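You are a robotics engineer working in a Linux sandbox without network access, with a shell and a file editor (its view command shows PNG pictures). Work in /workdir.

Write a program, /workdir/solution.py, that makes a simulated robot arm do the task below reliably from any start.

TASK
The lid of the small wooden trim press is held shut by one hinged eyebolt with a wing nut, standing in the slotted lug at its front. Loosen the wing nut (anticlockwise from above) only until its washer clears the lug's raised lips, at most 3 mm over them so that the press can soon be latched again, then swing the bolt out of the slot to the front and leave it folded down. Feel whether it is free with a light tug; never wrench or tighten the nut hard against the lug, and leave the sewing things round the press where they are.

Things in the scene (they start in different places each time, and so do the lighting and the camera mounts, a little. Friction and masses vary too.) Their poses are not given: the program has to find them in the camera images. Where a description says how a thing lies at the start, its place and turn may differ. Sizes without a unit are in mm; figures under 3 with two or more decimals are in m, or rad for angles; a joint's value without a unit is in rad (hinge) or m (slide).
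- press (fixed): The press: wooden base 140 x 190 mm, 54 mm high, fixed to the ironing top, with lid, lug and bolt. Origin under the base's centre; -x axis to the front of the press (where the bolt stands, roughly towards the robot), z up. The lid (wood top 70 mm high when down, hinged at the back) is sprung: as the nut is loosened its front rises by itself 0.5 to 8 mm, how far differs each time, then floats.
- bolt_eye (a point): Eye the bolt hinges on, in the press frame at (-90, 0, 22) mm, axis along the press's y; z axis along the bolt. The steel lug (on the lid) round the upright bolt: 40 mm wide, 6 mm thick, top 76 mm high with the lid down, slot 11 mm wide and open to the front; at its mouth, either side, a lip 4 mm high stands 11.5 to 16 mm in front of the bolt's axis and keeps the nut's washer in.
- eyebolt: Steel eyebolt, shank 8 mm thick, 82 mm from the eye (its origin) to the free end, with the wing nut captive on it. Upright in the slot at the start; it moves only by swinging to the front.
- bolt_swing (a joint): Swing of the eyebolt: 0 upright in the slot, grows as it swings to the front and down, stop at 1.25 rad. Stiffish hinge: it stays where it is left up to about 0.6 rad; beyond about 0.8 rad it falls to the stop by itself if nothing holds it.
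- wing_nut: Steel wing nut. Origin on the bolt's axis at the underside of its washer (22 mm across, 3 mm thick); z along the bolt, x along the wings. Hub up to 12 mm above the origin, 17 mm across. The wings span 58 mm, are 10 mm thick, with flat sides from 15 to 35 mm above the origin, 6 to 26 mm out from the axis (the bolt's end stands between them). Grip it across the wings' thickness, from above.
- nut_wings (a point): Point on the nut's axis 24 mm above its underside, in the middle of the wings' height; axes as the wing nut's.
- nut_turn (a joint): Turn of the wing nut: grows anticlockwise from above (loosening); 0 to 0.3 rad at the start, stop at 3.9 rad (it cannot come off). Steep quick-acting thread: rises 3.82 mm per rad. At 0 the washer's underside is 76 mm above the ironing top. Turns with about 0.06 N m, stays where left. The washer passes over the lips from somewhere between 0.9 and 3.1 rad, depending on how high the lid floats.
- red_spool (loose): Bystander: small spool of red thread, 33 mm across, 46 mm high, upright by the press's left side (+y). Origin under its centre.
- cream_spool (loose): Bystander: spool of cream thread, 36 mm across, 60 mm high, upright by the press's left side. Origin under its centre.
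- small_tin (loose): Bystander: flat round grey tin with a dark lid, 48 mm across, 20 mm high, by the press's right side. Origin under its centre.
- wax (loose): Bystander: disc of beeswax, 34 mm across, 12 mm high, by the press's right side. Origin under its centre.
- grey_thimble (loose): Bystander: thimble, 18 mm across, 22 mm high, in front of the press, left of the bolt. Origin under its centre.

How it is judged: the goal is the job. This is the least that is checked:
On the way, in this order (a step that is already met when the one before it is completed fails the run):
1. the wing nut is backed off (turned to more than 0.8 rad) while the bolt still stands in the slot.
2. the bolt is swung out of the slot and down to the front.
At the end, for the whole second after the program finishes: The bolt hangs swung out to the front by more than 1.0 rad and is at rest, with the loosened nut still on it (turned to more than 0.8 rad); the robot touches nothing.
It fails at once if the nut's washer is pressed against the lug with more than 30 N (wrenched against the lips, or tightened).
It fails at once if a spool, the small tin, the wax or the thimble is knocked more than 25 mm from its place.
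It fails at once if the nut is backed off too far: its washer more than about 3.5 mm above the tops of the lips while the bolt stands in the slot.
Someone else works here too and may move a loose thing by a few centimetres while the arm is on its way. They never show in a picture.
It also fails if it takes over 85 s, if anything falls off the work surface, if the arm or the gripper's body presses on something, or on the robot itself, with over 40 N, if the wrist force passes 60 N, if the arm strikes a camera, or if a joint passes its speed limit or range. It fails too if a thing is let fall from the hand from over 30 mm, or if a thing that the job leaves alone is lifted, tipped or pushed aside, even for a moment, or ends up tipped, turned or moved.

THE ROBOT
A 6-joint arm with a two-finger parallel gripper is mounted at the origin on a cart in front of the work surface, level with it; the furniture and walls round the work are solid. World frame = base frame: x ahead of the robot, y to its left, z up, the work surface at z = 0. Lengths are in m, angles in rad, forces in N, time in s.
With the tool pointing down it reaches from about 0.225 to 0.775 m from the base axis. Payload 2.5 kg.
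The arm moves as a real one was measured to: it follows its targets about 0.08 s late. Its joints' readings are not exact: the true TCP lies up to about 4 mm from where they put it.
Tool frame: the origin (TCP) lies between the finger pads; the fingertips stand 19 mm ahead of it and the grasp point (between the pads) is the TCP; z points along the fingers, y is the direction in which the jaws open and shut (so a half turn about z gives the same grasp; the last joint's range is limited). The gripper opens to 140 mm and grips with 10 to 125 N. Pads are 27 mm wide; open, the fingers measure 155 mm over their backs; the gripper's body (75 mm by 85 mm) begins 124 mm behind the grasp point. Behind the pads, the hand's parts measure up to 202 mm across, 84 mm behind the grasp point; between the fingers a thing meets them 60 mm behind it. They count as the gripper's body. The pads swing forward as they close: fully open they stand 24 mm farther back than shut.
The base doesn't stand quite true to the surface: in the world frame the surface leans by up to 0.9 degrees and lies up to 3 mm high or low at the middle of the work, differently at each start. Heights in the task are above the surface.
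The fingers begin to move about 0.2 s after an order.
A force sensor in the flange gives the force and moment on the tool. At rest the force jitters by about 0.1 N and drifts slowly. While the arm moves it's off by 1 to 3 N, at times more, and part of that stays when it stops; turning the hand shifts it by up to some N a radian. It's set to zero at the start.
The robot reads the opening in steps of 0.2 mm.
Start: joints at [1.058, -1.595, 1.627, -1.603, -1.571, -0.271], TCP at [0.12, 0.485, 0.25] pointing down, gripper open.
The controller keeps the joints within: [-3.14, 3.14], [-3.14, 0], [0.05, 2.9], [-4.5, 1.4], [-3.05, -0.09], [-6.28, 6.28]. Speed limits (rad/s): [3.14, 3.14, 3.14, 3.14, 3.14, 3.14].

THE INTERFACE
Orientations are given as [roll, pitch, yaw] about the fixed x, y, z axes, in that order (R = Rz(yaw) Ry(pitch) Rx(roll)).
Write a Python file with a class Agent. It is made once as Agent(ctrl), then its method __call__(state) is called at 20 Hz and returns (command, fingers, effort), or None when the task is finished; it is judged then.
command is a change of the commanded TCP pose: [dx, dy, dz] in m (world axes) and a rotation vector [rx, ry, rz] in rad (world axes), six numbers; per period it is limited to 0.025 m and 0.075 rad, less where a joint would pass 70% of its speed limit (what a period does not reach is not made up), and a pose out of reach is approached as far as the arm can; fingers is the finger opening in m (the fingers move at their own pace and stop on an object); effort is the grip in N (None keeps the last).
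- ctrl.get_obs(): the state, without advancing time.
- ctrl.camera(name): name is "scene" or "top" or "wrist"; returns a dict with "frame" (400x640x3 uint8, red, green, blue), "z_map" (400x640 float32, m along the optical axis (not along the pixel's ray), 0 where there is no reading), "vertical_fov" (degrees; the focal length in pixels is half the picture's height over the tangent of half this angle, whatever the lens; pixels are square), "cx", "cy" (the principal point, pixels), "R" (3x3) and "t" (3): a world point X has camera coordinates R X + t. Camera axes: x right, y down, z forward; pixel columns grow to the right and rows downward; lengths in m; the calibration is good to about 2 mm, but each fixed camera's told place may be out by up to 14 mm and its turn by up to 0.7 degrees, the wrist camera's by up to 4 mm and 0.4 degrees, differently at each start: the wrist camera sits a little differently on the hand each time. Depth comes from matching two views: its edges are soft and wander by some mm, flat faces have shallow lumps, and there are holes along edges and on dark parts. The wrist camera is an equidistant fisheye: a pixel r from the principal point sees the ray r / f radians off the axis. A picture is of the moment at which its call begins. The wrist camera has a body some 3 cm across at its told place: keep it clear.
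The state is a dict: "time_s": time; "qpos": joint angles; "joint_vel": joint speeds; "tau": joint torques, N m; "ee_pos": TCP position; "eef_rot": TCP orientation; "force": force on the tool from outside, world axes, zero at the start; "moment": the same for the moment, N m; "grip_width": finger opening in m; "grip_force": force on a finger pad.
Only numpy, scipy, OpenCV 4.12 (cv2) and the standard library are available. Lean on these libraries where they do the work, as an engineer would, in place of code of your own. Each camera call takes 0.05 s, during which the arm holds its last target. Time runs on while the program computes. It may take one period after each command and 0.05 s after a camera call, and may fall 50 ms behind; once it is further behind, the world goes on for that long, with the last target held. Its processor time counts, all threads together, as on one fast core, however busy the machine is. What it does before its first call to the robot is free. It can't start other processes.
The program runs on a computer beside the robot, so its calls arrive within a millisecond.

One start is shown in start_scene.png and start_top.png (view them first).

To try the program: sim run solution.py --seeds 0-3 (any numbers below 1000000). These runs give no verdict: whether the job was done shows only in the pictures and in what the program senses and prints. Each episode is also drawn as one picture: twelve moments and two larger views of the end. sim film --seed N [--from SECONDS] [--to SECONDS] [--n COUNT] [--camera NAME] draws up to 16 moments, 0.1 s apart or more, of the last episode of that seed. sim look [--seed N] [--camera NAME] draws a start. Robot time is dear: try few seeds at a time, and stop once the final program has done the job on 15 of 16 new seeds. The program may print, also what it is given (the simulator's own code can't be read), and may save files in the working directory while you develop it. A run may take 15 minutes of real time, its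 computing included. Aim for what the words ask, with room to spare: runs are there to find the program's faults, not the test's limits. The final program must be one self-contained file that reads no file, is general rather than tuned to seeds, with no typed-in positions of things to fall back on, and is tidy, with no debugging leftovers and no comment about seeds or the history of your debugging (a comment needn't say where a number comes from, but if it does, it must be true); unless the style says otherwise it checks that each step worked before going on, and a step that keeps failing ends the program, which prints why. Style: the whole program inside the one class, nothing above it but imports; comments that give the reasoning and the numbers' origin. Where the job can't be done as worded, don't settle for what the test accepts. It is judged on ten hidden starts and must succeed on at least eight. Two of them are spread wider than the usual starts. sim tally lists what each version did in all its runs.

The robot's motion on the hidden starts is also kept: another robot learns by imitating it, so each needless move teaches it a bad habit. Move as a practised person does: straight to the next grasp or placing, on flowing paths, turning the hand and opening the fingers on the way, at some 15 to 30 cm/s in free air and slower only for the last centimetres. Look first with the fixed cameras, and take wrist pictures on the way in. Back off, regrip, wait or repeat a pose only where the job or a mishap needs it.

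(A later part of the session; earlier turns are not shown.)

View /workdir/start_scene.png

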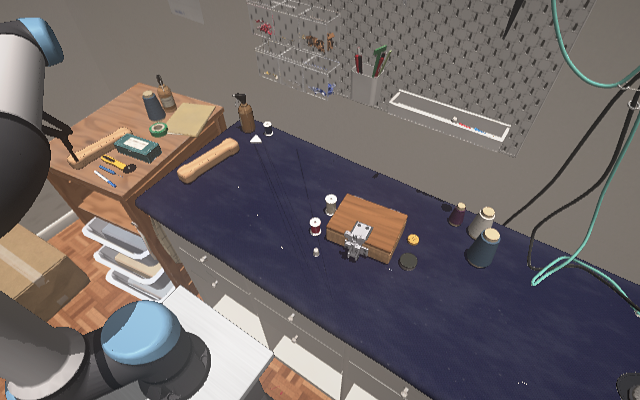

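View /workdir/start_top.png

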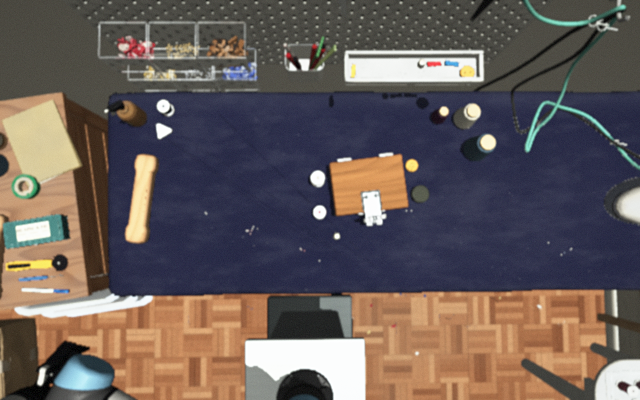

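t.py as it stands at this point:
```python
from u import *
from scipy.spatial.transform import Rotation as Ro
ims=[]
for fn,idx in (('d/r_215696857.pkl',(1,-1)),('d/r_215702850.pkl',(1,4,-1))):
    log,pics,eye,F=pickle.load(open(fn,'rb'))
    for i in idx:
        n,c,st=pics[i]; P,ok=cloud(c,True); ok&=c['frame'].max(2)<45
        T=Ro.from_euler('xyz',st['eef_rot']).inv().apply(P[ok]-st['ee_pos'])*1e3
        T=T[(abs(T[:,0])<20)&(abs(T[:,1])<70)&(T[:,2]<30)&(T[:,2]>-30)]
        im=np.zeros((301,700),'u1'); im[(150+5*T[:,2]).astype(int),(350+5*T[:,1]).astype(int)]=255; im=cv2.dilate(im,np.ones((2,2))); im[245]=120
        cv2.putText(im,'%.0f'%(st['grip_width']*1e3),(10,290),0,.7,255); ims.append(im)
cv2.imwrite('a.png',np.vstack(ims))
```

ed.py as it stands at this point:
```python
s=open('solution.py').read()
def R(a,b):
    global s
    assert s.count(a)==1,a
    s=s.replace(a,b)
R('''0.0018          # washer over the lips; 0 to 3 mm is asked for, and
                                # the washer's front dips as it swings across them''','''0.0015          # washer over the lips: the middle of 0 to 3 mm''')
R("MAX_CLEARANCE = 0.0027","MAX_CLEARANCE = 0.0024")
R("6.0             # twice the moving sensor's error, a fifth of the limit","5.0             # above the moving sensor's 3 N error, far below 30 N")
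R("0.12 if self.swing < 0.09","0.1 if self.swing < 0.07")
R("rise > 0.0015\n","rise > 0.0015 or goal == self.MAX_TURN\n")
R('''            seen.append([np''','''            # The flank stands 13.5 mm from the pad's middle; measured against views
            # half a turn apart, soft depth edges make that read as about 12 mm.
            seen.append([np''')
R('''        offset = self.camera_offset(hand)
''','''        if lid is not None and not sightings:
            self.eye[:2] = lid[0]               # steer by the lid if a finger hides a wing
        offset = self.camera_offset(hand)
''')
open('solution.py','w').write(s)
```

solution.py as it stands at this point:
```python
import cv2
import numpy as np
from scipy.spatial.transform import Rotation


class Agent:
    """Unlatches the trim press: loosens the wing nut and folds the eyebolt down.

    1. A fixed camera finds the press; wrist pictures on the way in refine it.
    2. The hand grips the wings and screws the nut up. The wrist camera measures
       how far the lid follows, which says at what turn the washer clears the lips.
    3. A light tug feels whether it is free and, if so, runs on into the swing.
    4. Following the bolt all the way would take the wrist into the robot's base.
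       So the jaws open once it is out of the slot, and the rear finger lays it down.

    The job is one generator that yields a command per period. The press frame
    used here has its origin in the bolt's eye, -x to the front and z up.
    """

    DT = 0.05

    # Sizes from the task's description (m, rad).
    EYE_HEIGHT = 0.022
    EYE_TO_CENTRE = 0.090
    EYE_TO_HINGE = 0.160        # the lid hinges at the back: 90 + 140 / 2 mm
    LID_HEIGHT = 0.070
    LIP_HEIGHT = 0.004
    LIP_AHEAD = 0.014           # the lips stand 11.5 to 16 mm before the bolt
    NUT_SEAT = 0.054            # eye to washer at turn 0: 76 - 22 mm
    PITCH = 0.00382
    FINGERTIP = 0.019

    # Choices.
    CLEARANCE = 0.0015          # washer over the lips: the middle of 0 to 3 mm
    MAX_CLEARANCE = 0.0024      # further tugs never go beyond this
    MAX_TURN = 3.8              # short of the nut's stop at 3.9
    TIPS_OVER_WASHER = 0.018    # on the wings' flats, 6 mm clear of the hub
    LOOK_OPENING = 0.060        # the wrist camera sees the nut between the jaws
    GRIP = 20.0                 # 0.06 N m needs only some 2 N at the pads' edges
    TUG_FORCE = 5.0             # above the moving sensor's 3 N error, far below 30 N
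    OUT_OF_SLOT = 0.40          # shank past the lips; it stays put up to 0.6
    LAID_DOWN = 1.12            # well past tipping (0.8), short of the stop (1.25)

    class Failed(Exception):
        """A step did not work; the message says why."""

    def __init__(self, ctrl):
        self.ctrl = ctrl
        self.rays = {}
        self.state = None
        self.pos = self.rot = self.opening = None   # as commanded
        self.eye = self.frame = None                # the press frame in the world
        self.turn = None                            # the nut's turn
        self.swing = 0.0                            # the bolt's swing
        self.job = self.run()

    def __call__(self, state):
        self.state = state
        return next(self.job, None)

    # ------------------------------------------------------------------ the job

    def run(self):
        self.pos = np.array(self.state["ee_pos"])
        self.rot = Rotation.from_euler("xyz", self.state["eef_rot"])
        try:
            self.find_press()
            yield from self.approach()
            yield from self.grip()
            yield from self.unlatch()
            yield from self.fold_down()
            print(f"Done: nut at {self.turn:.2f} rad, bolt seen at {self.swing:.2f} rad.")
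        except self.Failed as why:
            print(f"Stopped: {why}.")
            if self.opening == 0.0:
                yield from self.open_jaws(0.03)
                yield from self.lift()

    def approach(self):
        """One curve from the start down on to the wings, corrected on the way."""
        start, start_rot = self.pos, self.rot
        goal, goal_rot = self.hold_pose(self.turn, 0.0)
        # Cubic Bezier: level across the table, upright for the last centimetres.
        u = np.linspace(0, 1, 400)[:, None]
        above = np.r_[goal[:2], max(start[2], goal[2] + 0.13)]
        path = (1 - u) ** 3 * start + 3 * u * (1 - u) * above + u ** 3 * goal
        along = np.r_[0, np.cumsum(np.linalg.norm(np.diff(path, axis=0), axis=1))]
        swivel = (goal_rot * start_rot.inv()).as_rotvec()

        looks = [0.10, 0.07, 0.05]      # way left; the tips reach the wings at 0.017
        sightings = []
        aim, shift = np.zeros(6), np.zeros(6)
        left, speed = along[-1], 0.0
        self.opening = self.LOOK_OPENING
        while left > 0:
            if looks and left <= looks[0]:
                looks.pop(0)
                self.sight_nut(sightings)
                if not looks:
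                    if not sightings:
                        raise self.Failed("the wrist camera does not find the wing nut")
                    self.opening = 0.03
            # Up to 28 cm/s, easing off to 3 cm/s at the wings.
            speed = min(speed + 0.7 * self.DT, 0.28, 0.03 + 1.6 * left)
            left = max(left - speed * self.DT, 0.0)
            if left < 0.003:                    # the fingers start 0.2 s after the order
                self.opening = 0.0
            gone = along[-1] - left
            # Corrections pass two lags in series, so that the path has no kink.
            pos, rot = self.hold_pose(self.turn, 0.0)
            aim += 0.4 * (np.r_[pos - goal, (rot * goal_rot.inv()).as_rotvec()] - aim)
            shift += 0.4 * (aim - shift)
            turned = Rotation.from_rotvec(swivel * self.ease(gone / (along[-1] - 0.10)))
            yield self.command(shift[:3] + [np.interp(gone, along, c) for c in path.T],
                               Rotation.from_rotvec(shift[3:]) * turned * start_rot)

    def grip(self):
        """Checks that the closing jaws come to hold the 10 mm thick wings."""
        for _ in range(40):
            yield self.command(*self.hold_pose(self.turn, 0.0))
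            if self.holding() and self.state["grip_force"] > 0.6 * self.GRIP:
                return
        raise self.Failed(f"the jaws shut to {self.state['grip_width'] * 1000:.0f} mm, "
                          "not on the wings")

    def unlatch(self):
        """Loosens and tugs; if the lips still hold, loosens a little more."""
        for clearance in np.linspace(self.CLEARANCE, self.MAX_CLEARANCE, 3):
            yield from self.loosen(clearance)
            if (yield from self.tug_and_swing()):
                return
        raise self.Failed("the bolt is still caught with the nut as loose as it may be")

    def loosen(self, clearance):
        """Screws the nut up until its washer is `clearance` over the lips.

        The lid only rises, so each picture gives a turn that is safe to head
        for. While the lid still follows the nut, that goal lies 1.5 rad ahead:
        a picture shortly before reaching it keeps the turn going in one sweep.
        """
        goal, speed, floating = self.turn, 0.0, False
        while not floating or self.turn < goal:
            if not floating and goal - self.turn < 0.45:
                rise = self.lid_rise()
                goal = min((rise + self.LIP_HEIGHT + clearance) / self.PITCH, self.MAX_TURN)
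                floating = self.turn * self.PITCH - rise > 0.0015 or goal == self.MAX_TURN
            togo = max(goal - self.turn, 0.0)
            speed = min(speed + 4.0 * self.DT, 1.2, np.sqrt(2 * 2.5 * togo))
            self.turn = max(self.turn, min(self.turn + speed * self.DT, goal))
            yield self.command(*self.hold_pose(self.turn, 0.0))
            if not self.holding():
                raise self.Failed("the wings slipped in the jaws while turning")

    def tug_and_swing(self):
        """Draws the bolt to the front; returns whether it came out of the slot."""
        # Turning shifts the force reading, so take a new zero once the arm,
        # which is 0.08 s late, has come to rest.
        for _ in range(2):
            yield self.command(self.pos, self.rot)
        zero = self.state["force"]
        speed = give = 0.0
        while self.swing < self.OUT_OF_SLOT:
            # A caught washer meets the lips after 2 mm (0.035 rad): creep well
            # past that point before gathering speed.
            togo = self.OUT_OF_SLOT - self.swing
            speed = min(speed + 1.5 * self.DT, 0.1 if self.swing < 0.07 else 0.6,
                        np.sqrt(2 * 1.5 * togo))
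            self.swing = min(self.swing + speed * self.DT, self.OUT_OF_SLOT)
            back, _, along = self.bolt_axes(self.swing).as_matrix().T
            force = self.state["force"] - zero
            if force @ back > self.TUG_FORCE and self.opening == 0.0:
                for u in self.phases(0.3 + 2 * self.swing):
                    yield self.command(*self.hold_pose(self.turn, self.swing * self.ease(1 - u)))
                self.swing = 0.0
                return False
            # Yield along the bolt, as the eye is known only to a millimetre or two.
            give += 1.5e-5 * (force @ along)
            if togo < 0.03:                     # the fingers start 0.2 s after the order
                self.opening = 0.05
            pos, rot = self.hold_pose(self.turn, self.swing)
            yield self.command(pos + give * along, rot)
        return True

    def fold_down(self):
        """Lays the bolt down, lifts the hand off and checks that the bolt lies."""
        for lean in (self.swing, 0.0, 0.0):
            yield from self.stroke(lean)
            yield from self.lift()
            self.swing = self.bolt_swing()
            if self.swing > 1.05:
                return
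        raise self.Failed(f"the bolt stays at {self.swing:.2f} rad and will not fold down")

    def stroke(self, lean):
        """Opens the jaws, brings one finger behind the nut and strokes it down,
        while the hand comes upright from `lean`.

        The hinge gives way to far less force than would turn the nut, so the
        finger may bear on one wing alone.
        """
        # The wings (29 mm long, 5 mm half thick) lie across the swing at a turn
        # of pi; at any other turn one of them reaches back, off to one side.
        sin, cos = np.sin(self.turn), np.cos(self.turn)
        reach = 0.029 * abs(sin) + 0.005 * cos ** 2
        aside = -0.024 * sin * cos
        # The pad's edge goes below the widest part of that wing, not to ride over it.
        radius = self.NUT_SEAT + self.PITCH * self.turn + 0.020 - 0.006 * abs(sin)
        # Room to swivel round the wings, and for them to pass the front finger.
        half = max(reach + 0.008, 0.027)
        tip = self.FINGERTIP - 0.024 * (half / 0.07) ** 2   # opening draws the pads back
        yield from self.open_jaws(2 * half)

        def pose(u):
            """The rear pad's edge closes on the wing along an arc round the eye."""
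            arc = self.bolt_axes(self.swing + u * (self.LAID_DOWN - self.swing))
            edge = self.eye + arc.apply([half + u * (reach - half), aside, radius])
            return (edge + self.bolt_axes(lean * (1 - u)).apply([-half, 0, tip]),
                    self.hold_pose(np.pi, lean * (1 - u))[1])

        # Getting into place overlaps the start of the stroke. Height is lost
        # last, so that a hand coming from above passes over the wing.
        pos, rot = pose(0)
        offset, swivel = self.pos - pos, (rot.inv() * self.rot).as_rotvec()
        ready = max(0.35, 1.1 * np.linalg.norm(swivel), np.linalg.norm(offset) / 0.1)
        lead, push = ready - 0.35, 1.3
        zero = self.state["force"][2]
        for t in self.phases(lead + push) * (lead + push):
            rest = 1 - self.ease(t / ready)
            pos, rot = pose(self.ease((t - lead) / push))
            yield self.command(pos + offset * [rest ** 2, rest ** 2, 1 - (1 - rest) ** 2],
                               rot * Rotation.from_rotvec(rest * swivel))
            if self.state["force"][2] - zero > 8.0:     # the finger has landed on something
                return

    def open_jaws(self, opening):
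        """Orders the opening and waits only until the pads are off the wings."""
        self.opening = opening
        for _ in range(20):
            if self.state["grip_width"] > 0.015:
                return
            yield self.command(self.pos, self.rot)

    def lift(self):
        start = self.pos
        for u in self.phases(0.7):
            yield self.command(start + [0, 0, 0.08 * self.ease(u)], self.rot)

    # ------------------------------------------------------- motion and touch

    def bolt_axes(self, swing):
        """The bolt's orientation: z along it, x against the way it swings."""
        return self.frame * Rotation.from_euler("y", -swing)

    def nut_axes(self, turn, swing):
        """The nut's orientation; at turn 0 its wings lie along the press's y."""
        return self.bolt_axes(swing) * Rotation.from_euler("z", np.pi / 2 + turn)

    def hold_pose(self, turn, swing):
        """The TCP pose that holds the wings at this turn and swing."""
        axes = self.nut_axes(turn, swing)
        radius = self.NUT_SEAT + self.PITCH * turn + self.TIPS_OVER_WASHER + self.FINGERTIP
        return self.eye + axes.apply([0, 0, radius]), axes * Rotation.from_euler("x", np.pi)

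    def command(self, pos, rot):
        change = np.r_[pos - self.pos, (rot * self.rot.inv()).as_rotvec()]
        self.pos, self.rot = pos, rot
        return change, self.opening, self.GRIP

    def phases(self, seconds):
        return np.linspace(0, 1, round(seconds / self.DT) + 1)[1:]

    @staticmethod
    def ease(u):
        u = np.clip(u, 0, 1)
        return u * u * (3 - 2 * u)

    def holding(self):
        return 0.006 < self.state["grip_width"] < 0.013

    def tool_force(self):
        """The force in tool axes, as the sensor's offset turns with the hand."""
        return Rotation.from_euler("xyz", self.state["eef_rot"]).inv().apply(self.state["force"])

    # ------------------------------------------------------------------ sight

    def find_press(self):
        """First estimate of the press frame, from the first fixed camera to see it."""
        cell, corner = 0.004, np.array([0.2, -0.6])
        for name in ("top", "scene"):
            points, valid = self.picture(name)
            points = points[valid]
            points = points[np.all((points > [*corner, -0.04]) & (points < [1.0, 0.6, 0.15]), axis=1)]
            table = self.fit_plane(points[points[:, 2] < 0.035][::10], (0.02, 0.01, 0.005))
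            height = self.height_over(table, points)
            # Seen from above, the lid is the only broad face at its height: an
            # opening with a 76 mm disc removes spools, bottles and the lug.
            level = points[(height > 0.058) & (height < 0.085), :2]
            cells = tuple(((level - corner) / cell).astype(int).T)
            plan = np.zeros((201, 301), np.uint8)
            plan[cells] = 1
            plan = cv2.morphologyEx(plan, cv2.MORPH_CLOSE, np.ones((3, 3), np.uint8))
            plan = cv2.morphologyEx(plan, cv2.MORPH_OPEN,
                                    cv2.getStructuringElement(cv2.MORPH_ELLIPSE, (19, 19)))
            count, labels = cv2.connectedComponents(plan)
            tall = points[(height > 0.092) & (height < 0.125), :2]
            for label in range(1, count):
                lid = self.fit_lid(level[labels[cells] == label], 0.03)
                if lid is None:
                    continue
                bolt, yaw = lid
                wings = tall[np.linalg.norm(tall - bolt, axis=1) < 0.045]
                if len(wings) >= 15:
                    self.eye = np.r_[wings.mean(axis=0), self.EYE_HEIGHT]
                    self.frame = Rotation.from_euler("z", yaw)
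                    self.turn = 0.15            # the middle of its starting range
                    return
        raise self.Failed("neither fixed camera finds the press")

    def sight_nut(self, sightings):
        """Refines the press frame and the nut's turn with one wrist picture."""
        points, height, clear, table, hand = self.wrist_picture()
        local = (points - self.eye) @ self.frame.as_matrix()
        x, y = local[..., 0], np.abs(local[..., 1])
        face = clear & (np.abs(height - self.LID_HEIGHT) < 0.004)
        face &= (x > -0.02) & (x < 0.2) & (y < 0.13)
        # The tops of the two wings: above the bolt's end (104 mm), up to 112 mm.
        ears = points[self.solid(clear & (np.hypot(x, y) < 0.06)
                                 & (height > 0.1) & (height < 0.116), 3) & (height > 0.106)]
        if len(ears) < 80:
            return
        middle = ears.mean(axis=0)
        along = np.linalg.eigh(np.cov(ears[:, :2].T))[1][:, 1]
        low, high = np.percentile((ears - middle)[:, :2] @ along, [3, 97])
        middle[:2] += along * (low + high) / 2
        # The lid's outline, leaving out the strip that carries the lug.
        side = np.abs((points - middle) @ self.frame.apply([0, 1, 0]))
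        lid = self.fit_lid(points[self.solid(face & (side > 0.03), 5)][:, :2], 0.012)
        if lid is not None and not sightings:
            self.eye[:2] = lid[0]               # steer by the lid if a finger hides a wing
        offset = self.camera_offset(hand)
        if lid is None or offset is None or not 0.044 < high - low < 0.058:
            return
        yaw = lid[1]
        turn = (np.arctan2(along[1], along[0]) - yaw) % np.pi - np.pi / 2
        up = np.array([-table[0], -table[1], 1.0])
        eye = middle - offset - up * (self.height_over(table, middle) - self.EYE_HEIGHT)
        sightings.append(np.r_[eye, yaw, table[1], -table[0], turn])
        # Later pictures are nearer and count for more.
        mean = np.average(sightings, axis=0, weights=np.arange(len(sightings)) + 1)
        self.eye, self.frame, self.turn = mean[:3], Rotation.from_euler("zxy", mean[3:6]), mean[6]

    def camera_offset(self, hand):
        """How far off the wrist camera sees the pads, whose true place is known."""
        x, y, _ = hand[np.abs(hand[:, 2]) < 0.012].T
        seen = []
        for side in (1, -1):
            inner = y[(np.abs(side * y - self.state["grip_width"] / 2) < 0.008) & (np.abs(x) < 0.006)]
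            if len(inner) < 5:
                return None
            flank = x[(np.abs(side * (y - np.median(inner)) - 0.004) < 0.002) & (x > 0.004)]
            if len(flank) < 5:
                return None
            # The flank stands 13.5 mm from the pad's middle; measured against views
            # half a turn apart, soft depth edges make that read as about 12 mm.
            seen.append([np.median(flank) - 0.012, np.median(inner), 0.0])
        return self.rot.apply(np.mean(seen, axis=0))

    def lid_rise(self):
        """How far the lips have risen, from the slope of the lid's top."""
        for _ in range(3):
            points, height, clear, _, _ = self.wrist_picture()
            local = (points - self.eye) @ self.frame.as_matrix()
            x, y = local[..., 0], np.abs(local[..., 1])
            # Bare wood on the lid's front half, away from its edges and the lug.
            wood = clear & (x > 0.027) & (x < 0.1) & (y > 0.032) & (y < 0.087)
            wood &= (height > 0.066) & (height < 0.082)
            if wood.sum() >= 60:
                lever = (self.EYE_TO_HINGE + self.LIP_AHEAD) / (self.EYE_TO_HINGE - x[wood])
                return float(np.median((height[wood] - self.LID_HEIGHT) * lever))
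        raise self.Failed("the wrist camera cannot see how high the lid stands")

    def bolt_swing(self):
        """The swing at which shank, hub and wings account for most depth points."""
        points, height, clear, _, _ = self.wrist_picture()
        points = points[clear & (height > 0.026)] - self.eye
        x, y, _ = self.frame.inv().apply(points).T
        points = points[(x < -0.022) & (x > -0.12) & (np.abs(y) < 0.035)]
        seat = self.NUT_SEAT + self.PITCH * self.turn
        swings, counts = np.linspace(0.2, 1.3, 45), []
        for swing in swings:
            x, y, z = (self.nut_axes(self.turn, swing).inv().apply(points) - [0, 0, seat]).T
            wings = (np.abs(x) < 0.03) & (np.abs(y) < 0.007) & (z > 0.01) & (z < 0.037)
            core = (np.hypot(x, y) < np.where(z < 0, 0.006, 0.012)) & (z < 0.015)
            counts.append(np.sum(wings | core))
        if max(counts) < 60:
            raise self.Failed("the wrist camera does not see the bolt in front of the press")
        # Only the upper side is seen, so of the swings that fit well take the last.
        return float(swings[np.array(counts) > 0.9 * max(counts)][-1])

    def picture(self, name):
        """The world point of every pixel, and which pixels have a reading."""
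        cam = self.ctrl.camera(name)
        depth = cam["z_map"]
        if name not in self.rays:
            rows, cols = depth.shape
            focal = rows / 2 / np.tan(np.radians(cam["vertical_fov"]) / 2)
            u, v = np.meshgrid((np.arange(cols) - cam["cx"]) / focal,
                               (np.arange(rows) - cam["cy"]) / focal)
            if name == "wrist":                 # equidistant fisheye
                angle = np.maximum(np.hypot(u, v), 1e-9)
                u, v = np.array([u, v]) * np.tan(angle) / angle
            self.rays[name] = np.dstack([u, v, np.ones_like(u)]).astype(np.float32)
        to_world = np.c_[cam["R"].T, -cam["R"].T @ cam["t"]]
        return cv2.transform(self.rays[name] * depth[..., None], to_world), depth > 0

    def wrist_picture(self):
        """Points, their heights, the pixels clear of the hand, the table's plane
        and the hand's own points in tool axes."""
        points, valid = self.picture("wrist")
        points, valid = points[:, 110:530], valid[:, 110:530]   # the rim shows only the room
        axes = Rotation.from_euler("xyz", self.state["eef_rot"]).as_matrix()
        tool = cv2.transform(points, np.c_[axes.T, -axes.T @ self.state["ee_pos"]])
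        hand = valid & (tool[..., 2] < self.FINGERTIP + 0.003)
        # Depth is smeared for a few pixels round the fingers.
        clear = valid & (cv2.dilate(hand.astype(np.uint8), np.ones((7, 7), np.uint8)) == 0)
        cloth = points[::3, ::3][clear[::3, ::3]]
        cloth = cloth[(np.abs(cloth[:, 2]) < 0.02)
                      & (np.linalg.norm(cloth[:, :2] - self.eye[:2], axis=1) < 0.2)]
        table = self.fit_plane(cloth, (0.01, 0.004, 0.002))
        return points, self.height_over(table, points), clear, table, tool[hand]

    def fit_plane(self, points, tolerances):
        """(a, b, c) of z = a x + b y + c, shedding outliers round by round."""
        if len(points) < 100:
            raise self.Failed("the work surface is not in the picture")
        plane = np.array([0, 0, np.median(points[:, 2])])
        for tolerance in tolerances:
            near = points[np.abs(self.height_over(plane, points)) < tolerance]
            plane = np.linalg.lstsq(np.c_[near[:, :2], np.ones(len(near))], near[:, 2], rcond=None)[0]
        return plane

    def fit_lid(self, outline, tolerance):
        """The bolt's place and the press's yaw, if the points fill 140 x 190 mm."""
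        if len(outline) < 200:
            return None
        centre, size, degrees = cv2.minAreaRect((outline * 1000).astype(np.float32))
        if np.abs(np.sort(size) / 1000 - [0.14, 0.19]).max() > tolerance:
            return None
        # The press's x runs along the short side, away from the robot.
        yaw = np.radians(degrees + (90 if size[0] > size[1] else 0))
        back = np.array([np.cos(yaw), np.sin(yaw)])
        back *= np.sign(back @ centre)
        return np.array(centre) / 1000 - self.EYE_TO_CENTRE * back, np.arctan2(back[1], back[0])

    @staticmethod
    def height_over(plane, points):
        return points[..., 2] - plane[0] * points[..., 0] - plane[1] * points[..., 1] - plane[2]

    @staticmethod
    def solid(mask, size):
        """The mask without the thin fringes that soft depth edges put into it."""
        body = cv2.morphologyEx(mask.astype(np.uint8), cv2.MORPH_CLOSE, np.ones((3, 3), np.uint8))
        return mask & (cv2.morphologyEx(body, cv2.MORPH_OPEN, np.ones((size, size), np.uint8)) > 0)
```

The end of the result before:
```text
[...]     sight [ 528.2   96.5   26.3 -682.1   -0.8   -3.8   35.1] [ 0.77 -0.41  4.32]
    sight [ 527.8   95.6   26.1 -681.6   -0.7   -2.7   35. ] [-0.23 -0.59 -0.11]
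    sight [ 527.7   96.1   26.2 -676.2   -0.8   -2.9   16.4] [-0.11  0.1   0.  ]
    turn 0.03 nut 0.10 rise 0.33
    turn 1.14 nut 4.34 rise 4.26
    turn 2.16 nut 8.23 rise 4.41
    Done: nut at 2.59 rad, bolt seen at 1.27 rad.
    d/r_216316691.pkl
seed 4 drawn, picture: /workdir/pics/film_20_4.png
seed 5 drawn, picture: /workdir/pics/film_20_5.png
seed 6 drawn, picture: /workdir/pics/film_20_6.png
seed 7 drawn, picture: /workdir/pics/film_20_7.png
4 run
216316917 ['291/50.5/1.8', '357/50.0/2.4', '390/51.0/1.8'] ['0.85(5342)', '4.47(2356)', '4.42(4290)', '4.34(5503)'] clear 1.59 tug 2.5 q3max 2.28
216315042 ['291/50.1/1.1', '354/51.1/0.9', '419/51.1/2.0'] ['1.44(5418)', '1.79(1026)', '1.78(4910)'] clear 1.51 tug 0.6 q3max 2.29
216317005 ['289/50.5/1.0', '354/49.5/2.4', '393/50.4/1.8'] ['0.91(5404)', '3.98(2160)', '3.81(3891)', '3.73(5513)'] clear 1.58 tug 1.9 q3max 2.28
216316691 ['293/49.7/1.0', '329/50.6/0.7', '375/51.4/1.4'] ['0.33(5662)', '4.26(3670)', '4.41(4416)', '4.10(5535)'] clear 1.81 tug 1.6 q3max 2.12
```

```bash
cd /workdir; cat > t.py <<'E'
import sys,pickle,numpy as np
src=open('solution.py').read().replace("        offset = self.camera_offset(hand)\n","        offset = self.camera_offset(hand); s=abs((ears-middle)[:,:2]@along); self.dbg.append(round(1e3*float(np.median(self.height_over(table,ears[abs(s-.0195)<.0035]))),2))\n")
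exec(src)
class C:
    def camera(s,n): return s.p
for fn in sys.argv[1:]:
    log,pics,eye,F=pickle.load(open(fn,'rb')); c=C(); a=Agent(c); a.dbg=[]; o=[];L=[]
    for n,c.p,st in pics[1:4]:
        a.state=st;a.eye=eye.copy();a.frame=F;a.rot=Rotation.from_euler('xyz',st['eef_rot'])
        o.append(round(a.lid_rise()*1e3,2)); a.sight_nut(L)
    print('angle-> %.2f'%(a.turn*3.82),'lid',o,'ears',a.dbg,'ears-lid %.2f ears-angle %.2f'%(np.mean(a.dbg)-np.mean(o),np.mean(a.dbg)-a.turn*3.82))
E
python3 t.py d/r_215696857.pkl d/r_216047276.pkl d/r_216049563.pkl d/r_216047286.pkl $(grep -o 'd/r_.*pkl' o.txt)
```

```text
angle-> 0.73 lid [1.23, 1.14, 1.19] ears [111.22, 111.24, 111.42] ears-lid 110.11 ears-angle 110.57
angle-> 1.17 lid [0.91, 0.93, 0.91] ears [111.05, 111.13, 111.14] ears-lid 110.19 ears-angle 109.93
angle-> 0.44 lid [0.66, 0.64, 0.65] ears [110.52, 110.56, 110.76] ears-lid 109.96 ears-angle 110.17
angle-> 1.01 lid [1.61, 1.87, 1.65] ears [111.71, 111.81, 111.64] ears-lid 110.01 ears-angle 110.71
angle-> 0.64 lid [0.77, 0.9, 0.85] ears [110.91, 110.99, 111.07] ears-lid 110.15 ears-angle 110.35
angle-> 0.79 lid [1.65, 1.6, 1.6] ears [111.65, 111.78, 111.65] ears-lid 110.08 ears-angle 110.91
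angle-> 0.88 lid [1.16, 1.06, 1.07] ears [111.21, 111.31, 111.3] ears-lid 110.18 ears-angle 110.39
angle-> 0.10 lid [0.49, 0.51, 0.46] ears [110.47, 110.67, 110.68] ears-lid 110.12 ears-angle 110.51
```

```bash
cd /workdir; cat > ed.py <<'E'
s=open('solution.py').read()
def R(a,b):
    global s
    assert s.count(a)==1,a
    s=s.replace(a,b)
R('''        self.swing = 0.0                            #''','''        self.skew = None                            # its wings' angle from y at turn 0
        self.swing = 0.0                            #''')
R('''"""The nut's orientation; at turn 0 its wings lie along the press's y."""''','''"""The nut's orientation: z along the bolt, x along the wings."""''')
R('np.pi / 2 + turn)','np.pi / 2 + self.skew + turn)')
R('''        # The wings (29 mm long, 5 mm half thick) lie across the swing at a turn
        # of pi; at any other turn one of them reaches back, off to one side.
        sin, cos = np.sin(self.turn), np.cos(self.turn)
''','''        # Unless the wings (29 mm long, 5 mm half thick) lie across the swing,
        # one of them reaches back, off to one side.
        sin, cos = np.sin(self.skew + self.turn), np.cos(self.skew + self.turn)
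''')
R("self.hold_pose(np.pi, lean","self.hold_pose(np.pi - self.skew, lean")
R('''its starting range
''','''its starting range
                    self.skew = self.wing_line(wings, yaw)[1] - self.turn
''')
a=s.index("        middle = ears.mean(axis=0)"); b=s.index("    def camera_offset")
s=s[:a]+'''        middle = ears.mean(axis=0)
        # The lid's outline, leaving out the strip that carries the lug.
        side = np.abs((points - middle) @ self.frame.apply([0, 1, 0]))
        lid = self.fit_lid(points[self.solid(face & (side > 0.03), 5)][:, :2], 0.012)
        if lid is None:
            return
        bolt, yaw = lid
        along, angle = self.wing_line(ears, yaw)
        spread = (ears - middle)[:, :2] @ along
        low, high = np.percentile(spread, [3, 97])
        offset = self.camera_offset(hand)
        # Seen whole, the tops spread over 51 mm. If a finger hides one, steer
        # by the lid until the next picture.
        if offset is None or abs(high - low - 0.051) > 0.004:
            if not sightings:
                self.eye[:2] = bolt
            return
        middle[:2] += along * (low + high) / 2
        up = np.array([-table[0], -table[1], 1.0])
        eye = middle - offset - up * (self.height_over(table, middle) - self.EYE_HEIGHT)
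        # The wings' direction does not tell the turn, but their height does. Their
        # round crowns (76 + 35 mm high at turn 0) read 0.5 mm low in the median.
        crowns = ears[np.abs(np.abs(spread - (low + high) / 2) - 0.0195) < 0.0035]
        turn = np.clip((np.median(self.height_over(table, crowns)) - 0.1105) / self.PITCH, 0, 0.3)
        sightings.append(np.r_[eye, yaw, table[1], -table[0], turn, angle - turn])
        # Later pictures are nearer and count for more.
        mean = np.average(sightings, axis=0, weights=np.arange(len(sightings)) + 1)
        self.eye, self.frame = mean[:3], Rotation.from_euler("zxy", mean[3:6])
        self.turn, self.skew = mean[6:]

'''+s[b:]
R('''    @staticmethod
    def height_over''','''    @staticmethod
    def wing_line(points, yaw):
        """The wings' direction, and its angle from the y axis of a press at `yaw`."""
        along = np.linalg.eigh(np.cov(points[:, :2].T))[1][:, 1]
        return along, (np.arctan2(along[1], along[0]) - yaw) % np.pi - np.pi / 2

    @staticmethod
    def height_over''')
R('''        change = np.r_[pos - self.pos, (rot * self.rot.inv()).as_rotvec()]
        self.pos, self.rot = pos, rot
        return change, self''','''        """The step towards a pose, kept within a period's limits so that none is lost."""
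        move, spin = pos - self.pos, (rot * self.rot.inv()).as_rotvec()
        share = 1 / max(1, np.linalg.norm(move) / 0.024, np.linalg.norm(spin) / 0.074)
        self.pos, self.rot = self.pos + share * move, Rotation.from_rotvec(share * spin) * self.rot
        return share * np.r_[move, spin], self''')
R("that goal lies 1.5 rad ahead","that goal lies 1.4 rad ahead")
open('solution.py','w').write(s)
E
python3 ed.py; sed -i "s/print('sight'.*/print('sight MISS') if len(L)==n else 0/" wrap.py
sed -i 's/        a.state=st;/        a.skew=0;a.state=st;/' chk.py
cat solution.py wrap.py > dev.py
(cat dev.py; cat <<'E'
    def stroke(s,lean):
        s.LAID_DOWN=0.55 if lean else 1.12
        print('stroke from',s.swing)
        yield from Base.stroke(s,lean)
E
) > dev2.py
sim run dev.py --seeds 8-11 | tee o.txt; python3 chk.py $(grep -o 'd/r_.*pkl' o.txt); sim run dev2.py --seeds 0-1
```

```text
seed 8: ran (11.7 s)
  peaks (forces smoothed over 0.04 s; joint_speed as a share of its limit): {'wrist_N': 11.41, 'joint_speed': 0.38}
  printed:
    turn 0.00 nut 0.00 rise -0.22
    turn 0.99 nut 3.78 rise 3.42
    turn 1.89 nut 7.22 rise 6.44
    turn 2.73 nut 10.43 rise 6.54
    Done: nut at 3.15 rad, bolt seen at 1.25 rad.
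    d/r_216385163.pkl
seed 9: ran (11.85 s)
  peaks (forces smoothed over 0.04 s; joint_speed as a share of its limit): {'wrist_N': 3.88, 'joint_speed': 0.43}
  printed:
    turn 0.28 nut 1.06 rise 1.02
    turn 1.27 nut 4.84 rise 1.01
    Done: nut at 1.71 rad, bolt seen at 1.30 rad.
    d/r_216381700.pkl
seed 10: ran (12.2 s)
  peaks (forces smoothed over 0.04 s; joint_speed as a share of its limit): {'wrist_N': 9.79, 'joint_speed': 0.38}
  printed:
    turn 0.16 nut 0.60 rise 0.83
    turn 1.27 nut 4.84 rise 5.00
    turn 2.35 nut 8.96 rise 6.03
    Done: nut at 3.02 rad, bolt seen at 1.25 rad.
    d/r_216377255.pkl
seed 11: ran (11.7 s)
  peaks (forces smoothed over 0.04 s; joint_speed as a share of its limit): {'wrist_N': 12.93, 'joint_speed': 0.42}
  printed:
    turn 0.16 nut 0.61 rise 0.85
    turn 1.27 nut 4.85 rise 3.96
    turn 2.05 nut 7.83 rise 3.86
    Done: nut at 2.45 rad, bolt seen at 1.27 rad.
    d/r_216380267.pkl
seed 8 drawn, picture: /workdir/pics/film_24_8.png
seed 9 drawn, picture: /workdir/pics/film_24_9.png
seed 10 drawn, picture: /workdir/pics/film_24_10.png
seed 11 drawn, picture: /workdir/pics/film_24_11.png
4 run
216385163 ['258/49.9/3.9', '296/50.9/3.2', '351/50.2/1.6'] ['-0.22(5778)', '3.42(4779)', '6.44(2069)', '6.54(5219)', '6.48(5366)'] clear 1.56 tug 1.4 q3max 2.39
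216381700 ['273/50.5/3.0', '355/51.7/3.4', '410/51.5/3.1'] ['1.02(5437)', '1.01(2195)', '0.95(4877)'] clear 1.56 tug 1.4 q3max 2.28
216377255 ['264/51.4/3.1', '337/50.6/1.8', '411/50.4/2.9'] ['0.83(5358)', '5.00(2711)', '6.03(5311)', '5.94(5555)'] clear 1.58 tug 2.0 q3max 2.21
216380267 ['225/48.5/3.2', '331/50.8/3.2', '411/51.6/1.9'] ['0.85(5462)', '3.96(2944)', '3.86(3419)', '3.65(5517)'] clear 1.71 tug 2.5 q3max 2.26
seed 0: ran (14.35 s)
  peaks (forces smoothed over 0.04 s; joint_speed as a share of its limit): {'wrist_N': 8.99, 'joint_speed': 0.38}
  printed:
    turn 0.21 nut 0.80 rise 1.02
    turn 1.26 nut 4.81 rise 5.05
    turn 2.34 nut 8.94 rise 5.53
    stroke from 0.4
    stroke from 0.55
    Done: nut at 2.89 rad, bolt seen at 1.27 rad.
    d/r_216413624.pkl
seed 1: ran (13.95 s)
  peaks (forces smoothed over 0.04 s; joint_speed as a share of its limit): {'wrist_N': 4.82, 'joint_speed': 0.51}
  printed:
    turn 0.17 nut 0.65 rise 0.50
    turn 1.16 nut 4.43 rise 2.01
    stroke from 0.4
    stroke from 0.55
    Done: nut at 1.97 rad, bolt seen at 1.27 rad.
    d/r_216413608.pkl
seed 0 drawn, picture: /workdir/pics/film_26_0.png
seed 1 drawn, picture: /workdir/pics/film_26_1.png
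2 run
```

```bash
cd /workdir; sed -n 1,175p solution.py; sim run solution.py --seeds 100-107 | tee f1.txt
```

```text
import cv2
import numpy as np
from scipy.spatial.transform import Rotation


class Agent:
    """Unlatches the trim press: loosens the wing nut and folds the eyebolt down.

    1. A fixed camera finds the press; wrist pictures on the way in refine it.
    2. The hand grips the wings and screws the nut up. The wrist camera measures
       how far the lid follows, which says at what turn the washer clears the lips.
    3. A light tug feels whether it is free and, if so, runs on into the swing.
    4. Following the bolt all the way would take the wrist into the robot's base.
       So the jaws open once it is out of the slot, and the rear finger lays it down.

    The job is one generator that yields a command per period. The press frame
    used here has its origin in the bolt's eye, -x to the front and z up.
    """

    DT = 0.05

    # Sizes from the task's description (m, rad).
    EYE_HEIGHT = 0.022
    EYE_TO_CENTRE = 0.090
    EYE_TO_HINGE = 0.160        # the lid hinges at the back: 90 + 140 / 2 mm
    LID_HEIGHT = 0.070
    LIP_HEIGHT = 0.004
    LIP_AHEAD = 0.014           # the lips stand 11.5 to 16 mm before the bolt
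    NUT_SEAT = 0.054            # eye to washer at turn 0: 76 - 22 mm
    PITCH = 0.00382
    FINGERTIP = 0.019

    # Choices.
    CLEARANCE = 0.0015          # washer over the lips: the middle of 0 to 3 mm
    MAX_CLEARANCE = 0.0024      # further tugs never go beyond this
    MAX_TURN = 3.8              # short of the nut's stop at 3.9
    TIPS_OVER_WASHER = 0.018    # on the wings' flats, 6 mm clear of the hub
    LOOK_OPENING = 0.060        # the wrist camera sees the nut between the jaws
    GRIP = 20.0                 # 0.06 N m needs only some 2 N at the pads' edges
    TUG_FORCE = 5.0             # above the moving sensor's 3 N error, far below 30 N
    OUT_OF_SLOT = 0.40          # shank past the lips; it stays put up to 0.6
    LAID_DOWN = 1.12            # well past tipping (0.8), short of the stop (1.25)

    class Failed(Exception):
        """A step did not work; the message says why."""

    def __init__(self, ctrl):
        self.ctrl = ctrl
        self.rays = {}
        self.state = None
        self.pos = self.rot = self.opening = None   # as commanded
        self.eye = self.frame = None                # the press frame in the world
        self.turn = None                            # the nut's turn
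        self.skew = None                            # its wings' angle from y at turn 0
        self.swing = 0.0                            # the bolt's swing
        self.job = self.run()

    def __call__(self, state):
        self.state = state
        return next(self.job, None)

    # ------------------------------------------------------------------ the job

    def run(self):
        self.pos = np.array(self.state["ee_pos"])
        self.rot = Rotation.from_euler("xyz", self.state["eef_rot"])
        try:
            self.find_press()
            yield from self.approach()
            yield from self.grip()
            yield from self.unlatch()
            yield from self.fold_down()
            print(f"Done: nut at {self.turn:.2f} rad, bolt seen at {self.swing:.2f} rad.")
        except self.Failed as why:
            print(f"Stopped: {why}.")
            if self.opening == 0.0:
                yield from self.open_jaws(0.03)
                yield from self.lift()

    def approach(self):
        """One curve from the start down on to the wings, corrected on the way."""
        start, start_rot = self.pos, self.rot
        goal, goal_rot = self.hold_pose(self.turn, 0.0)
        # Cubic Bezier: level across the table, upright for the last centimetres.
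        u = np.linspace(0, 1, 400)[:, None]
        above = np.r_[goal[:2], max(start[2], goal[2] + 0.13)]
        path = (1 - u) ** 3 * start + 3 * u * (1 - u) * above + u ** 3 * goal
        along = np.r_[0, np.cumsum(np.linalg.norm(np.diff(path, axis=0), axis=1))]
        swivel = (goal_rot * start_rot.inv()).as_rotvec()

        looks = [0.10, 0.07, 0.05]      # way left; the tips reach the wings at 0.017
        sightings = []
        aim, shift = np.zeros(6), np.zeros(6)
        left, speed = along[-1], 0.0
        self.opening = self.LOOK_OPENING
        while left > 0:
            if looks and left <= looks[0]:
                looks.pop(0)
                self.sight_nut(sightings)
                if not looks:
                    if not sightings:
                        raise self.Failed("the wrist camera does not find the wing nut")
                    self.opening = 0.03
            # Up to 28 cm/s, easing off to 3 cm/s at the wings.
            speed = min(speed + 0.7 * self.DT, 0.28, 0.03 + 1.6 * left)
            left = max(left - speed * self.DT, 0.0)
            if left < 0.003:                    # the fingers start 0.2 s after the order
                self.opening = 0.0
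            gone = along[-1] - left
            # Corrections pass two lags in series, so that the path has no kink.
            pos, rot = self.hold_pose(self.turn, 0.0)
            aim += 0.4 * (np.r_[pos - goal, (rot * goal_rot.inv()).as_rotvec()] - aim)
            shift += 0.4 * (aim - shift)
            turned = Rotation.from_rotvec(swivel * self.ease(gone / (along[-1] - 0.10)))
            yield self.command(shift[:3] + [np.interp(gone, along, c) for c in path.T],
                               Rotation.from_rotvec(shift[3:]) * turned * start_rot)

    def grip(self):
        """Checks that the closing jaws come to hold the 10 mm thick wings."""
        for _ in range(40):
            yield self.command(*self.hold_pose(self.turn, 0.0))
            if self.holding() and self.state["grip_force"] > 0.6 * self.GRIP:
                return
        raise self.Failed(f"the jaws shut to {self.state['grip_width'] * 1000:.0f} mm, "
                          "not on the wings")

    def unlatch(self):
        """Loosens and tugs; if the lips still hold, loosens a little more."""
        for clearance in np.linspace(self.CLEARANCE, self.MAX_CLEARANCE, 3):
            yield from self.loosen(clearance)
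            if (yield from self.tug_and_swing()):
                return
        raise self.Failed("the bolt is still caught with the nut as loose as it may be")

    def loosen(self, clearance):
        """Screws the nut up until its washer is `clearance` over the lips.

        The lid only rises, so each picture gives a turn that is safe to head
        for. While the lid still follows the nut, that goal lies 1.4 rad ahead:
        a picture shortly before reaching it keeps the turn going in one sweep.
        """
        goal, speed, floating = self.turn, 0.0, False
        while not floating or self.turn < goal:
            if not floating and goal - self.turn < 0.45:
                rise = self.lid_rise()
                goal = min((rise + self.LIP_HEIGHT + clearance) / self.PITCH, self.MAX_TURN)
                floating = self.turn * self.PITCH - rise > 0.0015 or goal == self.MAX_TURN
            togo = max(goal - self.turn, 0.0)
            speed = min(speed + 4.0 * self.DT, 1.2, np.sqrt(2 * 2.5 * togo))
            self.turn = max(self.turn, min(self.turn + speed * self.DT, goal))
            yield self.command(*self.hold_pose(self.turn, 0.0))
            if not self.holding():
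                raise self.Failed("the wings slipped in the jaws while turning")

    def tug_and_swing(self):
        """Draws the bolt to the front; returns whether it came out of the slot."""
        # Turning shifts the force reading, so take a new zero once the arm,
        # which is 0.08 s late, has come to rest.
        for _ in range(2):
            yield self.command(self.pos, self.rot)
        zero = self.state["force"]
        speed = give = 0.0
        while self.swing < self.OUT_OF_SLOT:
            # A caught washer meets the lips after 2 mm (0.035 rad): creep well
            # past that point before gathering speed.
            togo = self.OUT_OF_SLOT - self.swing
            speed = min(speed + 1.5 * self.DT, 0.1 if self.swing < 0.07 else 0.6,
                        np.sqrt(2 * 1.5 * togo))
            self.swing = min(self.swing + speed * self.DT, self.OUT_OF_SLOT)
            back, _, along = self.bolt_axes(self.swing).as_matrix().T
            force = self.state["force"] - zero
            if force @ back > self.TUG_FORCE and self.opening == 0.0:
                for u in self.phases(0.3 + 2 * self.swing):
                    yield self.command(*self.hold_pose(self.turn, self.swing * self.ease(1 - u)))
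                self.swing = 0.0
seed 100: ran (11.65 s)
  peaks (forces smoothed over 0.04 s; joint_speed as a share of its limit): {'wrist_N': 5.61, 'joint_speed': 0.43}
  printed:
    Done: nut at 1.99 rad, bolt seen at 1.27 rad.
seed 101: ran (11.7 s)
  peaks (forces smoothed over 0.04 s; joint_speed as a share of its limit): {'wrist_N': 6.16, 'joint_speed': 0.45}
  printed:
    Done: nut at 2.03 rad, bolt seen at 1.27 rad.
seed 102: ran (11.45 s)
  peaks (forces smoothed over 0.04 s; joint_speed as a share of its limit): {'wrist_N': 5.54, 'joint_speed': 0.44}
  printed:
    Done: nut at 2.47 rad, bolt seen at 1.25 rad.
seed 103: ran (12.05 s)
  peaks (forces smoothed over 0.04 s; joint_speed as a share of its limit): {'wrist_N': 11.08, 'joint_speed': 0.38}
  printed:
    Done: nut at 2.69 rad, bolt seen at 1.27 rad.
seed 104: ran (11.25 s)
  peaks (forces smoothed over 0.04 s; joint_speed as a share of its limit): {'wrist_N': 4.34, 'joint_speed': 0.4}
  printed:
    Done: nut at 2.65 rad, bolt seen at 1.27 rad.
seed 105: ran (11.6 s)
  peaks (forces smoothed over 0.04 s; joint_speed as a share of its limit): {'wrist_N': 7.69, 'joint_speed': 0.38}
  printed:
    Done: nut at 3.13 rad, bolt seen at 1.27 rad.
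seed 106: ran (12.8 s)
  peaks (forces smoothed over 0.04 s; joint_speed as a share of its limit): {'wrist_N': 5.69, 'joint_speed': 0.39}
  printed:
    Done: nut at 3.65 rad, bolt seen at 1.27 rad.
seed 107: ran (11.9 s)
  peaks (forces smoothed over 0.04 s; joint_speed as a share of its limit): {'wrist_N': 7.23, 'joint_speed': 0.43}
  printed:
    Done: nut at 1.62 rad, bolt seen at 1.27 rad.
seed 100 drawn, picture: /workdir/pics/film_34_100.png
seed 101 drawn, picture: /workdir/pics/film_34_101.png
seed 102 drawn, picture: /workdir/pics/film_34_102.png
seed 103 drawn, picture: /workdir/pics/film_34_103.png
seed 104 drawn, picture: /workdir/pics/film_34_104.png
seed 105 drawn, picture: /workdir/pics/film_34_105.png
seed 106 drawn, picture: /workdir/pics/film_34_106.png
seed 107 drawn, picture: /workdir/pics/film_34_107.png
8 run
```

```bash
cd /workdir; sim run solution.py --seeds 108-115 | tee f2.txt | grep -v drawn; cat > m.py <<'E'
import cv2,re,numpy as np
fs=re.findall(r'/workdir/pics/\S+',open('f1.txt').read()+open('f2.txt').read()); T=[]
for f in fs:
    im=cv2.imread(f); z=lambda a:cv2.resize(a[75:185,85:235],(225,165),interpolation=cv2.INTER_CUBIC)
    t=np.hstack([np.vstack([z(im[:225,:300]),z(im[450:675,900:])]),im[720:1050,150:400]]); cv2.putText(t,f[-7:-4],(230,20),0,.6,(0,255,255)); T.append(t)
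cv2.imwrite('a.png',cv2.convertScaleAbs(np.vstack([np.hstack(T[i:i+4]) for i in range(0,16,4)]),alpha=1.4))
E
python3 m.py; sim tally
```

View /workdir/a.png

```text
seed 108: ran (11.8 s)
  peaks (forces smoothed over 0.04 s; joint_speed as a share of its limit): {'wrist_N': 12.21, 'joint_speed': 0.42}
  printed:
    Done: nut at 2.07 rad, bolt seen at 1.25 rad.
seed 109: ran (11.75 s)
  peaks (forces smoothed over 0.04 s; joint_speed as a share of its limit): {'wrist_N': 6.15, 'joint_speed': 0.38}
  printed:
    Done: nut at 3.24 rad, bolt seen at 1.27 rad.
seed 110: ran (11.8 s)
  peaks (forces smoothed over 0.04 s; joint_speed as a share of its limit): {'wrist_N': 4.39, 'joint_speed': 0.41}
  printed:
    Done: nut at 2.32 rad, bolt seen at 1.27 rad.
seed 111: ran (12.2 s)
  peaks (forces smoothed over 0.04 s; joint_speed as a share of its limit): {'wrist_N': 5.45, 'joint_speed': 0.43}
  printed:
    Done: nut at 1.31 rad, bolt seen at 1.27 rad.
seed 112: ran (12.0 s)
  peaks (forces smoothed over 0.04 s; joint_speed as a share of its limit): {'wrist_N': 4.26, 'joint_speed': 0.38}
  printed:
    Done: nut at 3.49 rad, bolt seen at 1.27 rad.
seed 113: ran (12.6 s)
  peaks (forces smoothed over 0.04 s; joint_speed as a share of its limit): {'wrist_N': 3.88, 'joint_speed': 0.38}
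  printed:
    Done: nut at 3.28 rad, bolt seen at 1.27 rad.
seed 114: ran (12.4 s)
  peaks (forces smoothed over 0.04 s; joint_speed as a share of its limit): {'wrist_N': 5.77, 'joint_speed': 0.4}
  printed:
    Done: nut at 2.99 rad, bolt seen at 1.25 rad.
seed 115: ran (12.85 s)
  peaks (forces smoothed over 0.04 s; joint_speed as a share of its limit): {'wrist_N': 12.44, 'joint_speed': 0.41}
  printed:
    Done: nut at 3.54 rad, bolt seen at 1.27 rad.
8 run
version 1, probe0.py: 6 runs, on seeds 0-5; peak wrist force 0 N, highest fall 0 mm, largest shift of a thing to be left alone 0 mm
version 2, probe1.py: 3 runs, on seeds 0-2; peak wrist force 1 N, highest fall 0 mm, largest shift of a thing to be left alone 0 mm
version 3, dev.py: 2 runs, on seeds 0-1; peak wrist force 20 N, highest fall 0 mm, largest shift of a thing to be left alone 0 mm
version 4, dev.py: 3 runs, on seeds 1-3; peak wrist force 6 N, highest fall 0 mm, largest shift of a thing to be left alone 0 mm
version 5, dev2.py: 2 runs, on seeds 0-1; peak wrist force 19 N, highest fall 0 mm, largest shift of a thing to be left alone 0 mm
version 6, dev.py: 4 runs, on seeds 4-7; peak wrist force 12 N, highest fall 0 mm, largest shift of a thing to be left alone 0 mm
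version 7, dev.py: 4 runs, on seeds 8-11; peak wrist force 13 N, highest fall 0 mm, largest shift of a thing to be left alone 0 mm
version 8, dev2.py: 2 runs, on seeds 0-1; peak wrist force 9 N, highest fall 0 mm, largest shift of a thing to be left alone 0 mm
version 9, solution.py as it stands: 16 runs, on seeds 100-115; peak wrist force 12 N, highest fall 0 mm, largest shift of a thing to be left alone 0 mm
```

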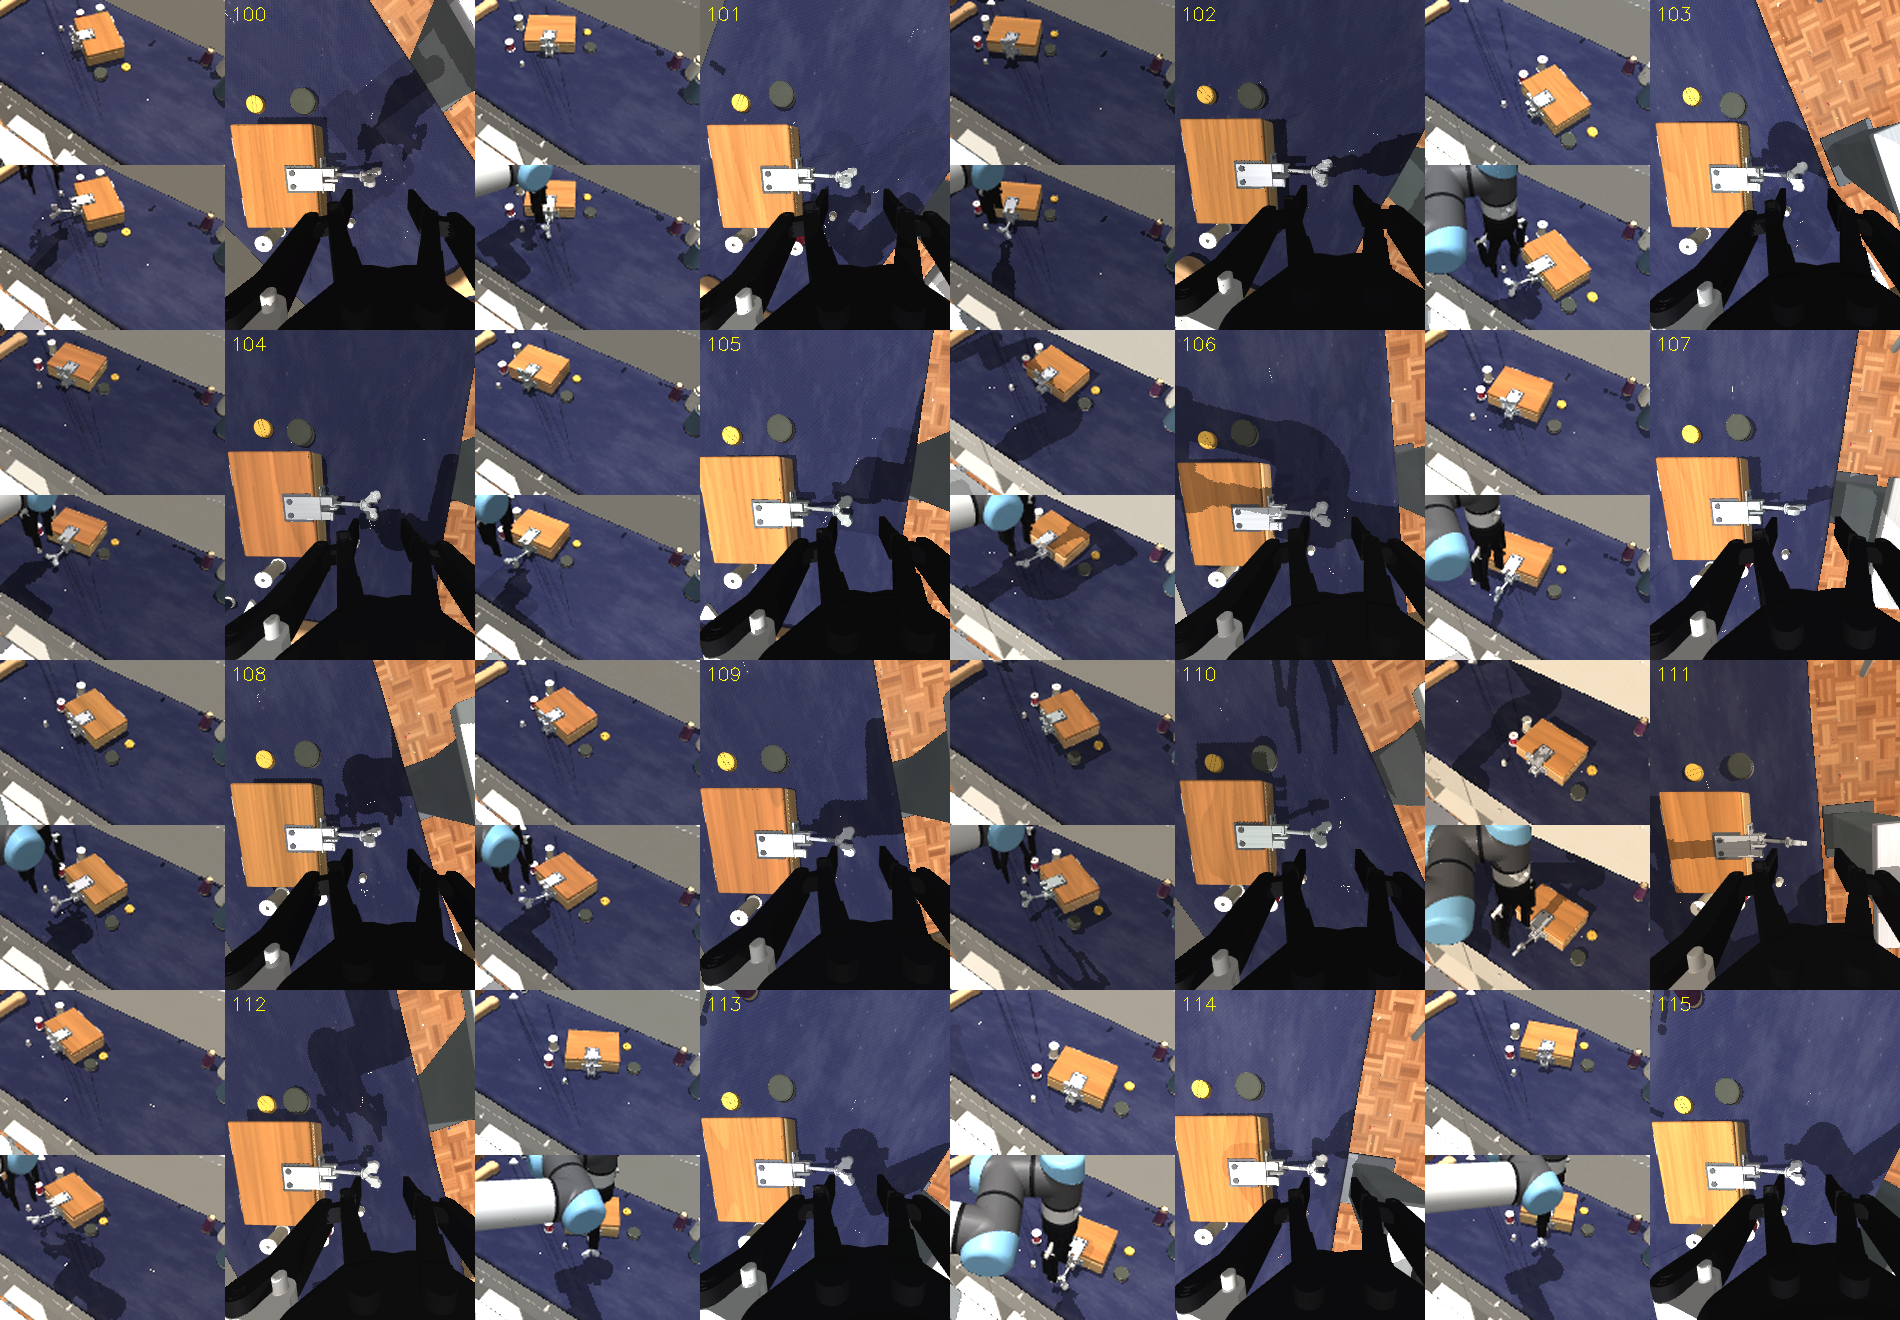

